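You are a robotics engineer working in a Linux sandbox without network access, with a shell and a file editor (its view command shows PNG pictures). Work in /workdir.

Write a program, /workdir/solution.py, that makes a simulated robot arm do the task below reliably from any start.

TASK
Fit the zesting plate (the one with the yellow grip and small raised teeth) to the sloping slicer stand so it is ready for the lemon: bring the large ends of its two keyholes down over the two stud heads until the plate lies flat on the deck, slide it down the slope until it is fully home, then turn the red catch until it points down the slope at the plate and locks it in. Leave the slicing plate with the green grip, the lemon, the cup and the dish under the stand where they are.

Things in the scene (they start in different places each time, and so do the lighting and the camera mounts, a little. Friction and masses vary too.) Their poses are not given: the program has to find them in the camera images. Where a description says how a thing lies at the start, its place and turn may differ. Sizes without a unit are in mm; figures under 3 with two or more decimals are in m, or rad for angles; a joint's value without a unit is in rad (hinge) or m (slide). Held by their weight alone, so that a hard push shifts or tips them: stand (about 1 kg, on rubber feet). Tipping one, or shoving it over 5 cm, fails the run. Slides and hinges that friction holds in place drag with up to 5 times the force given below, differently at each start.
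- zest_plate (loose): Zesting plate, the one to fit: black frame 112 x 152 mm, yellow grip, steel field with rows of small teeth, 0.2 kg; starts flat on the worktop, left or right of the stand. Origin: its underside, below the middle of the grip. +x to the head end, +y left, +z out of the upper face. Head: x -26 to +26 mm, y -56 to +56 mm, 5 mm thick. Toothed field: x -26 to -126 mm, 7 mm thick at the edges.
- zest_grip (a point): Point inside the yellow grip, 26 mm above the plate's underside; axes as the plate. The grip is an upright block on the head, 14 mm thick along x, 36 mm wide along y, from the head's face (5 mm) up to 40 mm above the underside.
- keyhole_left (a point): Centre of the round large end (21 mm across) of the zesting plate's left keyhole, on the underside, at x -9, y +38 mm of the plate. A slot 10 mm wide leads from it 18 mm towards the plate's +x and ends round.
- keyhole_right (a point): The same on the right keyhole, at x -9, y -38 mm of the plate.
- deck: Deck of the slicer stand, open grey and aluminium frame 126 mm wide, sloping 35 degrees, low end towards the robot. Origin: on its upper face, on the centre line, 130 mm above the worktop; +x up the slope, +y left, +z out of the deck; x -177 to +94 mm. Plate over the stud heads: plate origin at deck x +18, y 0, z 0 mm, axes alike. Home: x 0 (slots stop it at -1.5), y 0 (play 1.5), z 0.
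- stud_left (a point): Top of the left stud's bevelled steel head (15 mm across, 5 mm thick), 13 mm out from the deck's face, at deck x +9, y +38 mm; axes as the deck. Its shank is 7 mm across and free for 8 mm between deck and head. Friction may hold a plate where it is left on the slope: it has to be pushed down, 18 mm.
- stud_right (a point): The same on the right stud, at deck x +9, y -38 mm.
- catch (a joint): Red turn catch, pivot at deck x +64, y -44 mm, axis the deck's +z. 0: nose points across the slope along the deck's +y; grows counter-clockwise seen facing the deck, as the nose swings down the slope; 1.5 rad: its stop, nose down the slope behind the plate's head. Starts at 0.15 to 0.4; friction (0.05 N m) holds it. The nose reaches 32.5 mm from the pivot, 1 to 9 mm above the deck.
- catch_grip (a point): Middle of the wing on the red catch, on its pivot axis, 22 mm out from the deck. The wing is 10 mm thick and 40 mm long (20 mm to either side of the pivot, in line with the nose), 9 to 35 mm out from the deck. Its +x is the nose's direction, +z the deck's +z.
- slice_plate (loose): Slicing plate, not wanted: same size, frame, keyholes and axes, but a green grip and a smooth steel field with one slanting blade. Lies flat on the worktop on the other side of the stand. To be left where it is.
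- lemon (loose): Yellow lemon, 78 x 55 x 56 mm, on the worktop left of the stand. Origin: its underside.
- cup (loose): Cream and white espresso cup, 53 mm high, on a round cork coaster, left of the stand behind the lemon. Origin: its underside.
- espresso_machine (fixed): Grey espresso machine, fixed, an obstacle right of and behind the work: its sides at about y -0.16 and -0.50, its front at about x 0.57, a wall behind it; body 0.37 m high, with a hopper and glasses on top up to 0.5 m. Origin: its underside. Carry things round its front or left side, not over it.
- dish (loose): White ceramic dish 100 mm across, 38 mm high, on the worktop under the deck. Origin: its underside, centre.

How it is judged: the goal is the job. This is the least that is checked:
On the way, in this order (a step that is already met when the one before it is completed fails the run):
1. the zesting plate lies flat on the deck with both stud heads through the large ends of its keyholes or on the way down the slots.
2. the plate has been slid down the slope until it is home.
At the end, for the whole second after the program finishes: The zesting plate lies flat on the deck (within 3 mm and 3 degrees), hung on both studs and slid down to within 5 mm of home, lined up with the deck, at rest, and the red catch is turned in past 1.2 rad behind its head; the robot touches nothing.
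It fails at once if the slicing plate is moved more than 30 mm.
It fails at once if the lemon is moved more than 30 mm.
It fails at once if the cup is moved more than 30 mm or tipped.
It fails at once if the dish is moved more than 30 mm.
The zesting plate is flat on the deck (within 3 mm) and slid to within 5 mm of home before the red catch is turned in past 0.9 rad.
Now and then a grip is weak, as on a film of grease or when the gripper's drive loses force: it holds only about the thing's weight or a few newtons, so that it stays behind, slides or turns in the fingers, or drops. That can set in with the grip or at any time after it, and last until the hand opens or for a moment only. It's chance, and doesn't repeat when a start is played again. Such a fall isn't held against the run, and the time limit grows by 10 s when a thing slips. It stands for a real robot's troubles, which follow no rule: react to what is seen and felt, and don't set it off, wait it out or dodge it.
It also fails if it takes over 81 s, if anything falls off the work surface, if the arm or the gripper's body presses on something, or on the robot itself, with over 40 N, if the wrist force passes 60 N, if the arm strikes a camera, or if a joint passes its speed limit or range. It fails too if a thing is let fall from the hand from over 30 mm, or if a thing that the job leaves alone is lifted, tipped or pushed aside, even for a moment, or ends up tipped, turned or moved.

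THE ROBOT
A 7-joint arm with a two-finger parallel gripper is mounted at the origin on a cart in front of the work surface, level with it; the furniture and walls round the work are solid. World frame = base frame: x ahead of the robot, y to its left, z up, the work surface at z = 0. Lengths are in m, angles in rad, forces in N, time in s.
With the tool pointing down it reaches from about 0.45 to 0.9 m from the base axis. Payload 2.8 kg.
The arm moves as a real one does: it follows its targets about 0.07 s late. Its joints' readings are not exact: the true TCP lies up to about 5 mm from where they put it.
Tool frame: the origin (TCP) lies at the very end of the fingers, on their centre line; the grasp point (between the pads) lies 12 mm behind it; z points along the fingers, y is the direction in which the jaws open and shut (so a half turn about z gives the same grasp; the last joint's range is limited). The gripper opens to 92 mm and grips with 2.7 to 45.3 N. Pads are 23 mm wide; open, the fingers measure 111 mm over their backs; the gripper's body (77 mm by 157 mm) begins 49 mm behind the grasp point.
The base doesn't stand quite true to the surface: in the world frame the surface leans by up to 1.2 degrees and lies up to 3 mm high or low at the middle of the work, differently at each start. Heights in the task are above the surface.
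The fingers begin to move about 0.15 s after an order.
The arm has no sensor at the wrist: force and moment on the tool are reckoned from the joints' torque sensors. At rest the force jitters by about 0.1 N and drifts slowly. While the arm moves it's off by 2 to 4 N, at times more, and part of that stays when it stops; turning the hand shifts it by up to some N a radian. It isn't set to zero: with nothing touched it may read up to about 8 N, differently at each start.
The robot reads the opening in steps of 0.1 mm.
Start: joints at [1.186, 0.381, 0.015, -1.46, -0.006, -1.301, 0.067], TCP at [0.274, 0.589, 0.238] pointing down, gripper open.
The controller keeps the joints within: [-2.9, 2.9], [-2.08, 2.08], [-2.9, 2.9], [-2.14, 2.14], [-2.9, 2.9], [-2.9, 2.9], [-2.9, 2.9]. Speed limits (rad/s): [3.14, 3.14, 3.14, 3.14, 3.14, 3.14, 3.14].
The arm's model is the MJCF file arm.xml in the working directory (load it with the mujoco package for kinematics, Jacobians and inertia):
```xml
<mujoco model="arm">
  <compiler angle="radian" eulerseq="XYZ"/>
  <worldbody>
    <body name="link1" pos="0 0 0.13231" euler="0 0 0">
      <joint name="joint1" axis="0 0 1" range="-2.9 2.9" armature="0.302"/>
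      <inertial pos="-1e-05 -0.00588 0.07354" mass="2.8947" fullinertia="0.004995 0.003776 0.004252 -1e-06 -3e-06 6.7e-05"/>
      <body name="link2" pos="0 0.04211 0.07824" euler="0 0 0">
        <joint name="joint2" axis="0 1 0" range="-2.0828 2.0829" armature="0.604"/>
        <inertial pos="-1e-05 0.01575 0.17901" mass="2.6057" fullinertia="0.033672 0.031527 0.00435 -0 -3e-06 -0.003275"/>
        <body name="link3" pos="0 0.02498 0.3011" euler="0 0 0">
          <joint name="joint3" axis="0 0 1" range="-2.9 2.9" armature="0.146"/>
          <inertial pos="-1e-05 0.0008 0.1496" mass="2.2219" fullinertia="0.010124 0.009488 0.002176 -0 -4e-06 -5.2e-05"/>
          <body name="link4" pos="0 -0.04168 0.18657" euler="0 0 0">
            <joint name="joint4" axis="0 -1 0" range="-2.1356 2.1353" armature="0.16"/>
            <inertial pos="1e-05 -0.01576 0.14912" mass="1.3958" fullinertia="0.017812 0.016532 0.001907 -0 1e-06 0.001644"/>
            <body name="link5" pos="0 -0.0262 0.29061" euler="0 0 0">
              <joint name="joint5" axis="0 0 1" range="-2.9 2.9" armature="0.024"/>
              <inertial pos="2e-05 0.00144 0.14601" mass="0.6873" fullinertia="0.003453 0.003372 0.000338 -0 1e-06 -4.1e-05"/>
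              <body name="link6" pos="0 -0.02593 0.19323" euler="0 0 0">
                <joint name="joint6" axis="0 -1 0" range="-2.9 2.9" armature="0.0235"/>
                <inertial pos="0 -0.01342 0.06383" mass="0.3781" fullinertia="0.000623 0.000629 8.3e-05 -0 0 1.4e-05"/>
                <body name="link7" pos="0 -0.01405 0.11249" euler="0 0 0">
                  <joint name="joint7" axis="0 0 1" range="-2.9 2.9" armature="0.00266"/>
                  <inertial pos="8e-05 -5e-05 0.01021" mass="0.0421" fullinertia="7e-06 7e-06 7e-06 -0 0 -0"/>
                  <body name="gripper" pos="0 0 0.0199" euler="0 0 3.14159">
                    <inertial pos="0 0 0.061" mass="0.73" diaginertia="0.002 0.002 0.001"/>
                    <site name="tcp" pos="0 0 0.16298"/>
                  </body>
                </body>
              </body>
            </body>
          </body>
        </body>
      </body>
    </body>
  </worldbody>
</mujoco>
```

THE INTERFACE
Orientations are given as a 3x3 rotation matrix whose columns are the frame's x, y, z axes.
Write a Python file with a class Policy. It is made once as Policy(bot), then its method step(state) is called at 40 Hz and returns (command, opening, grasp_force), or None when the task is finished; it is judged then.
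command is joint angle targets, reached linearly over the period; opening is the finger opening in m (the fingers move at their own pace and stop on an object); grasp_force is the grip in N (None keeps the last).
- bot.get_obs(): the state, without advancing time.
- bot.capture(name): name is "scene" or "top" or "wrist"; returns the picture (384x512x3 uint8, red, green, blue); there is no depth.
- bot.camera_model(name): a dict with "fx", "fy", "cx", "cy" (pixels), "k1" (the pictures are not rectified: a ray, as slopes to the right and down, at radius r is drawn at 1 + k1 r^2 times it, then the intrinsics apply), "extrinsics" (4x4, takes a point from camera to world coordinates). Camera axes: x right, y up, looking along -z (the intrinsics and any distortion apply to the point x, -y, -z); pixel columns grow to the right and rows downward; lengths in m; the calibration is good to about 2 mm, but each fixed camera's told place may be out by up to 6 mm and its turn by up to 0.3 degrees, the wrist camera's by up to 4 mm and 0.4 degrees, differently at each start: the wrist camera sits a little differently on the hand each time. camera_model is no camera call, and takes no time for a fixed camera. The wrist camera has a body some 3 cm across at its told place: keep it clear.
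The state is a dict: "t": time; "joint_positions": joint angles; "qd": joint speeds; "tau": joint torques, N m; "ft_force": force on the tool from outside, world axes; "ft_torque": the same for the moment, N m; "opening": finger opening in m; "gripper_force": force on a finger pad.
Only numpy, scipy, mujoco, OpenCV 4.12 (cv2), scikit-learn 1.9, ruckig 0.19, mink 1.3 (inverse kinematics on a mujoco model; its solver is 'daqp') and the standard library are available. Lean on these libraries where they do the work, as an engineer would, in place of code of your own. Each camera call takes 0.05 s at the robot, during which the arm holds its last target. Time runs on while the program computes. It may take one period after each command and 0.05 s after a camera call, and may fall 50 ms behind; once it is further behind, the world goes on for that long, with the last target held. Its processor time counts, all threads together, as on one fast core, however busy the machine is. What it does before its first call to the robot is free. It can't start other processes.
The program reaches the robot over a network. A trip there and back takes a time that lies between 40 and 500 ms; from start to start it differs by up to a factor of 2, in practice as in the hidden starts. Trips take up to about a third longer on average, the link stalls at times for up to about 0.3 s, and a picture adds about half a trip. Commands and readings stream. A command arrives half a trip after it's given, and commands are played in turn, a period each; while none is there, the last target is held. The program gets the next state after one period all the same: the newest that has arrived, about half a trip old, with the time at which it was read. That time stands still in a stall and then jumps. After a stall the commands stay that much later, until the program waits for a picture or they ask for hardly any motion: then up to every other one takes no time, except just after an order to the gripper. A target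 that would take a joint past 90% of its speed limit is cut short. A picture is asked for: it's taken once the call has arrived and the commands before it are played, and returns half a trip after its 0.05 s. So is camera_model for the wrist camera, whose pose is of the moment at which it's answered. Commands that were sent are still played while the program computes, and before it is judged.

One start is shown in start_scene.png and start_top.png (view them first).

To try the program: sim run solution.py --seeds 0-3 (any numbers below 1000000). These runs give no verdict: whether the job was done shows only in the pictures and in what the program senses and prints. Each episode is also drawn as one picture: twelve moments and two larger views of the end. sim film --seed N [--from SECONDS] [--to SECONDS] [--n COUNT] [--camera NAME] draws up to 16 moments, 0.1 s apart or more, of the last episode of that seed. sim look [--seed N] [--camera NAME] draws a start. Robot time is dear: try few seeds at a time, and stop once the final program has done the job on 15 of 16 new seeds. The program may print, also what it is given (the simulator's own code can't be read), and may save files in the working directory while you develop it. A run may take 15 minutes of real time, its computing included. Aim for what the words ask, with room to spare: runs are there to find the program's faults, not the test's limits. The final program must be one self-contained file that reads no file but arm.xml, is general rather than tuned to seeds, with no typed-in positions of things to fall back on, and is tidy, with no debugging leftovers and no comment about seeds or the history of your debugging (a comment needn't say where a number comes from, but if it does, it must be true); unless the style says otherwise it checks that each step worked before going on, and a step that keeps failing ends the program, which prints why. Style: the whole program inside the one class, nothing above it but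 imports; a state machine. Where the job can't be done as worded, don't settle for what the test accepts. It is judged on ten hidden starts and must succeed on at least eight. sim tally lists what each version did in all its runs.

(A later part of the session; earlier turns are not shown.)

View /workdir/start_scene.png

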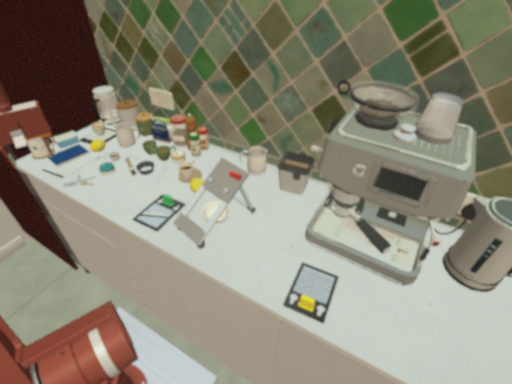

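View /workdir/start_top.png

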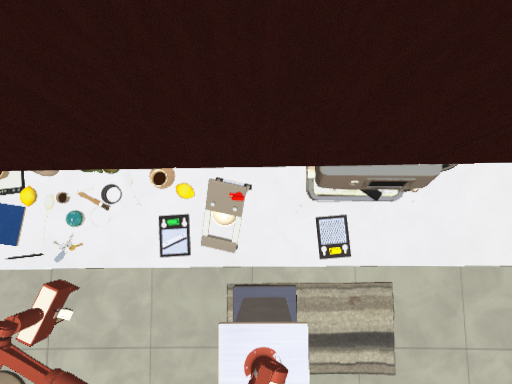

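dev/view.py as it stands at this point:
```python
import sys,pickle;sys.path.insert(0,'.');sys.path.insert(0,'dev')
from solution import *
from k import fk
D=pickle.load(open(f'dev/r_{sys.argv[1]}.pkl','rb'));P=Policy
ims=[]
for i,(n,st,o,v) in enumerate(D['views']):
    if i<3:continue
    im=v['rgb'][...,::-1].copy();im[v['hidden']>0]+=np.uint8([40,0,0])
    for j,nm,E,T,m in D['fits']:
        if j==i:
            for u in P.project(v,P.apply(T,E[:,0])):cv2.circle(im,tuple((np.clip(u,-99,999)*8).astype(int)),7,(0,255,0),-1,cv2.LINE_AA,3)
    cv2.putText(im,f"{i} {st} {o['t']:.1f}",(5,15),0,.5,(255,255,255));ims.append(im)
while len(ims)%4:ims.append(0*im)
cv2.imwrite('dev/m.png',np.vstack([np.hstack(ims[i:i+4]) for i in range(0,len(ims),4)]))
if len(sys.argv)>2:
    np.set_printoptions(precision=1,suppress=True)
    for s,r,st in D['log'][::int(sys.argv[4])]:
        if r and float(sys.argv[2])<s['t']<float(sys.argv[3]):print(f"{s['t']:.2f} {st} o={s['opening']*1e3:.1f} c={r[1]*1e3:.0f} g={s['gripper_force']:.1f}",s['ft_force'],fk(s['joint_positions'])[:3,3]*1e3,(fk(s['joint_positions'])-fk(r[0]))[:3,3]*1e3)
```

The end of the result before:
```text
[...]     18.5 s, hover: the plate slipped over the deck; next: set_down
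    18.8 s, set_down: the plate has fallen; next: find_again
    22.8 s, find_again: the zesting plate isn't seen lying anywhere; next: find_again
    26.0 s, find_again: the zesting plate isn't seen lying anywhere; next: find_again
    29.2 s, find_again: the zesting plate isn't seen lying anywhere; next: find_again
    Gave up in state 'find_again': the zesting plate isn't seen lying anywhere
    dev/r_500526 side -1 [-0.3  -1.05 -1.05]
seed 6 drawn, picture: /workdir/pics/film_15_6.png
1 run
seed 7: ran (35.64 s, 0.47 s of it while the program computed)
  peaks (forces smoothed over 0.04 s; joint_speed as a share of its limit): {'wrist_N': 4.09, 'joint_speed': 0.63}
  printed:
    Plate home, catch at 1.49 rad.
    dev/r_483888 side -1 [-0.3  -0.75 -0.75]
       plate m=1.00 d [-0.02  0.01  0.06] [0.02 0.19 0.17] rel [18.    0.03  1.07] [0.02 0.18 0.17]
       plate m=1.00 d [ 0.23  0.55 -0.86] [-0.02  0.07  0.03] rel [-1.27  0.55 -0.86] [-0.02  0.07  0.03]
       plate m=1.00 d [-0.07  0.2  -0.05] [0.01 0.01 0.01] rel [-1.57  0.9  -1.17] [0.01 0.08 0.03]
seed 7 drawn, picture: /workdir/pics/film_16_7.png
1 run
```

```bash
cd /workdir; cat dev/r_472369.txt dev/r_483888.txt | cut -c1-120; python dev/view.py 472369 13 19 6; cp dev/m.png dev/m2.png; python dev/view.py 500526; sim film --seed 6 --from 17.8 --to 20.5 --n 12
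```

View /workdir/dev/m.png

View /workdir/dev/m2.png

```text
0.0 survey
   hand m=1.00 d [2.19 0.62 1.98] [ 0.22  0.   -0.  ]
   hand m=1.00 d [0.08 0.07 0.23] [-0.02  0.   -0.  ]
1.1 inspect_stand
   deck m=0.78 d [0.15 1.12 1.04] [-0.58  0.07  1.34] abs [642.68  51.31 130.94] [ -6.71 -34.93   1.75]
   deck m=0.67 d [-0.16 -1.38  0.24] [-0.01 -0.   -0.  ] abs [642.28  49.96 131.  ] [ -6.71 -34.93   1.75]
5.9 inspect_plate
   plate m=1.00 d [ 0.89 -2.62  2.16] [-1.59  1.49  0.56] abs [538.48 256.35   2.16] [-75.59   1.49   0.56]
9.8 grasp
12.2 lift
   plate m=0.99 d [-0.   -0.29 -3.48] [-0.04  0.1   0.23]
16.0 inspect_plate
   plate m=1.00 d [ 2.79 -0.06  0.1 ] [ 0.02 -0.03  0.01] abs [538.11 257.5    2.29] [-75.57   1.46   0.57]
17.5 grasp
19.9 lift
   plate m=1.00 d [-0.03 -0.38  0.35] [ 0.06  0.09 -0.01]
21.6 carry
23.7 set_down
24.0 find_again
27.9 inspect_stand
   deck m=0.80 d [ 0.23  1.34 -0.11] [ 0.05 -0.01  0.07] abs [642.66  51.27 131.08] [ -6.66 -34.94   1.78]
   deck m=0.69 d [-0.22 -1.37  0.1 ] [-0.08 -0.   -0.  ] abs [642.29  49.93 131.  ] [ -6.76 -34.94   1.83]
32.2 inspect_plate
   plate m=1.00 d [-0.59 -2.33  2.52] [-0.67  1.24  0.94] abs [473.89 243.23   2.52] [-52.67   1.24   0.94]
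35.5 grasp
38.0 lift
   plate m=1.00 d [-0.06 -0.08  0.34] [-0.01  0.21 -0.05]
39.7 carry
   plate m=1.00 d [-0.05  0.12  0.18] [0.07 0.16 0.04]
42.7 hover
   plate m=1.00 d [-0.19  0.06 -0.16] [-0.02 -0.11  0.25]
44.6 lower
   plate m=1.00 d [-0.01 -0.    0.04] [0.   0.03 0.06] rel [17.99  0.11  1.02] [0.01 0.03 0.06]
47.5 slide
51.0 check_home
   bare m=0.64 d [ 0.33 -0.06  0.18] [ 0.01 -0.   -0.  ]
   plate m=1.00 d [-3.76  0.47 -0.8 ] [ 0.02  0.15 -0.05] rel [-1.26  0.47 -0.8 ] [ 0.02  0.15 -0.05]
   catch 0.19
52.5 turn_catch
58.6 check_locked
   bare m=0.60 d [-0.1   0.02  0.05] [ 0.08  0.   -0.  ]
   plate m=1.00 d [0.   0.02 0.17] [ 0.03  0.06 -0.05] rel [-1.59  0.55 -0.81] [ 0.04  0.21 -0.09]
   catch 1.5
61.0 done
0.0 survey
   hand m=0.92 d [-0.44 -1.53 -1.13] [-0.26 -0.    0.  ]
   hand m=0.99 d [0.1  0.04 0.21] [-0.01 -0.01  0.  ]
1.0 inspect_stand
   deck m=0.78 d [ 0.59 -1.68  3.15] [-0.51 -0.35  1.62] abs [663.43  50.66 132.92] [ -8.63 -35.35   1.97]
   deck m=0.64 d [ 0.03 -0.6   0.66] [ 0.11 -0.01 -0.  ] abs [662.99  50.09 133.45] [ -8.49 -35.36   1.9 ]
5.8 inspect_plate
   plate m=1.00 d [-0.81 -2.4   5.15] [-0.09 -0.07  1.73] abs [471.24 350.52   5.15] [-8.09 -0.07  1.73]
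8.8 grasp
11.2 lift
   plate m=1.00 d [-0.21 -0.67  0.43] [-0.03  0.34  0.18]
13.0 carry
   plate m=1.00 d [-0.01  0.12  0.04] [-0.    0.28  0.07]
16.0 hover
   plate m=1.00 d [-0.19  0.01 -0.05] [-0.03 -0.07  0.04]
18.0 lower
   plate m=1.00 d [-0.02  0.01  0.06] [0.02 0.19 0.17] rel [18.    0.03  1.07] [0.02 0.18 0.17]
20.9 slide
24.3 check_home
   bare m=0.63 d [ 0.22 -0.15  0.26] [-0.02 -0.   -0.  ]
   plate m=1.00 d [ 0.23  0.55 -0.86] [-0.02  0.07  0.03] rel [-1.27  0.55 -0.86] [-0.02  0.07  0.03]
   catch 0.37
25.9 turn_catch
31.8 check_locked
   bare m=0.60 d [-0.1   0.18  0.03] [-0.04 -0.   -0.  ]
   plate m=1.00 d [-0.07  0.2  -0.05] [0.01 0.01 0.01] rel [-1.57  0.9  -1.17] [0.01 0.08 0.03]
   catch 1.4899999999999998
34.2 done
13.06 lift o=13.8 c=0 g=42.0 [-0.5 -9.9 -4.1] [539.  254.3  35.9] [ 0.7 -1.  -1.3]
13.21 lift o=13.9 c=0 g=16.6 [  0.  -10.9  -4. ] [538.9 254.6  37.2] [ 0.5 -0.8  0. ]
13.37 lift o=13.8 c=0 g=42.0 [  1.  -11.4  -4.6] [538.6 255.   37.2] [ 0.2 -0.4  0.1]
13.50 lift o=13.8 c=0 g=42.0 [ -0.1 -11.2  -5.6] [538.6 255.2  37.2] [ 0.2 -0.2  0. ]
13.94 lift o=13.8 c=0 g=42.0 [  0.3 -11.   -5.3] [538.5 255.3  37.2] [ 0.1 -0.   0.1]
14.09 lift o=13.9 c=0 g=10.0 [  0.1 -11.1  -4.9] [538.5 255.4  37.2] [ 0.2 -0.   1.5]
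14.24 lift o=13.9 c=0 g=10.0 [  0.1 -10.7  -4.9] [538.6 255.4  37.2] [ 0.2 -0.1  5.7]
14.35 lift o=13.9 c=0 g=10.0 [ -0.8 -10.5  -4.6] [538.8 256.1  36.8] [ 0.4  0.4 10.7]
14.53 lift o=13.9 c=0 g=10.0 [-1.  -9.5 -2.7] [539.  257.   31.1] [0.5 1.2 9.1]
14.68 lift o=13.9 c=0 g=10.0 [ -0.5 -11.   -2.9] [538.6 256.7  25.1] [0.1 0.8 4.4]
14.83 lift o=13.9 c=36 g=10.0 [ -1.1 -10.   -1. ] [538.3 256.5  21.5] [-0.1  0.7  0.9]
14.98 lift o=13.9 c=36 g=10.0 [ -1.5 -10.   -0.5] [538.2 256.4  20.7] [-0.2  0.6  0. ]
15.11 lift o=13.9 c=36 g=10.0 [-1.7 -9.9 -0.6] [538.2 256.4  20.7] [-0.2  0.6  0. ]
15.26 lift o=33.6 c=36 g=0.0 [-1.9 -9.1  0.8] [538.  256.3  20.8] [-0.4  0.5 -0.1]
15.43 lift o=36.0 c=36 g=0.0 [-0.9 -9.3 -0.5] [538.  256.1  20.8] [-0.4  0.4 -4.4]
15.57 lift o=36.0 c=36 g=0.0 [-0.9 -9.4 -0.6] [538.  256.1  20.8] [ -0.4   0.7 -16.3]
15.74 lift o=36.0 c=36 g=0.0 [-0.9 -9.8 -0.7] [537.5 255.1  22.4] [ -0.8   0.1 -27.6]
15.88 lift o=36.0 c=36 g=0.0 [ -1.  -10.6   0.5] [537.2 254.1  32.7] [ -1.1  -0.7 -23.5]
16.04 inspect_plate o=36.0 c=36 g=0.0 [ 0.1 -9.9 -2. ] [538.1 254.   47.5] [-0.2 -0.9 -9.1]
16.18 inspect_plate o=36.0 c=36 g=0.0 [  0.8 -11.   -2. ] [538.5 254.   55.5] [ 1.1 -4.4 -5.7]
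16.33 inspect_plate o=36.0 c=36 g=0.0 [  1.6 -11.1  -2.5] [538.4 254.4  56.9] [  3.9 -15.9 -19.2]
16.47 inspect_plate o=36.0 c=36 g=0.0 [  2.7 -11.1  -1.1] [538.3 256.   61.1] [  6.  -22.7 -25.6]
16.63 inspect_plate o=36.0 c=36 g=0.0 [-1.  -9.7  0.5] [535.5 270.1  77.5] [  3.4  -9.3 -10. ]
16.77 inspect_plate o=36.0 c=36 g=0.0 [ -0.9 -13.4   1.5] [530.7 281.7  87.1] [-1.4  2.3 -0.3]
16.93 inspect_plate o=36.0 c=36 g=0.0 [ -1.6 -10.9   1.5] [530.7 281.5  87.9] [-1.4  2.1  0.4]
17.08 inspect_plate o=36.0 c=36 g=0.0 [ -2.1 -11.2   0.2] [531.2 280.9  87.9] [-0.9  1.5  0.4]
17.24 grasp o=36.0 c=36 g=0.0 [ 0.  -9.1 -0.9] [531.8 280.1  87.9] [-0.3  0.7  0.4]
17.66 grasp o=36.0 c=36 g=0.0 [-0.8 -9.1 -1.8] [532.3 279.4  87.9] [-0.5  2.5  4.3]
17.79 grasp o=36.0 c=36 g=0.0 [-0.7 -9.3 -1.9] [532.3 279.3  87.9] [-2.8 11.8 18.9]
17.97 grasp o=36.0 c=36 g=0.0 [ 0.  -8.8 -0.5] [533.6 275.8  81.9] [-3.8 17.4 27.2]
18.10 grasp o=36.0 c=36 g=0.0 [  0.1 -10.   -0.6] [535.5 267.   68. ] [-2.4 10.8 16.8]
18.26 grasp o=36.0 c=36 g=0.0 [ 1.3 -9.7 -2.7] [538.2 255.9  53.6] [ 0.3 -0.3  2.8]
18.42 grasp o=36.0 c=36 g=0.0 [-0.1 -9.3 -0.5] [540.  253.6  51.2] [ 2.  -2.7  4. ]
18.56 grasp o=36.0 c=36 g=0.0 [-0.4 -9.8  0.4] [538.5 256.5  50.4] [ 0.5 -0.  11.8]
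18.70 grasp o=36.0 c=36 g=0.0 [ 0.4 -9.8  0.3] [537.2 257.2  45.5] [-0.9  0.4 17.5]
18.84 grasp o=36.0 c=36 g=0.0 [-0.2 -9.3  0.1] [537.3 257.5  36.5] [-0.7  0.4 17.2]
picture: /workdir/pics/part_0_6.png
```

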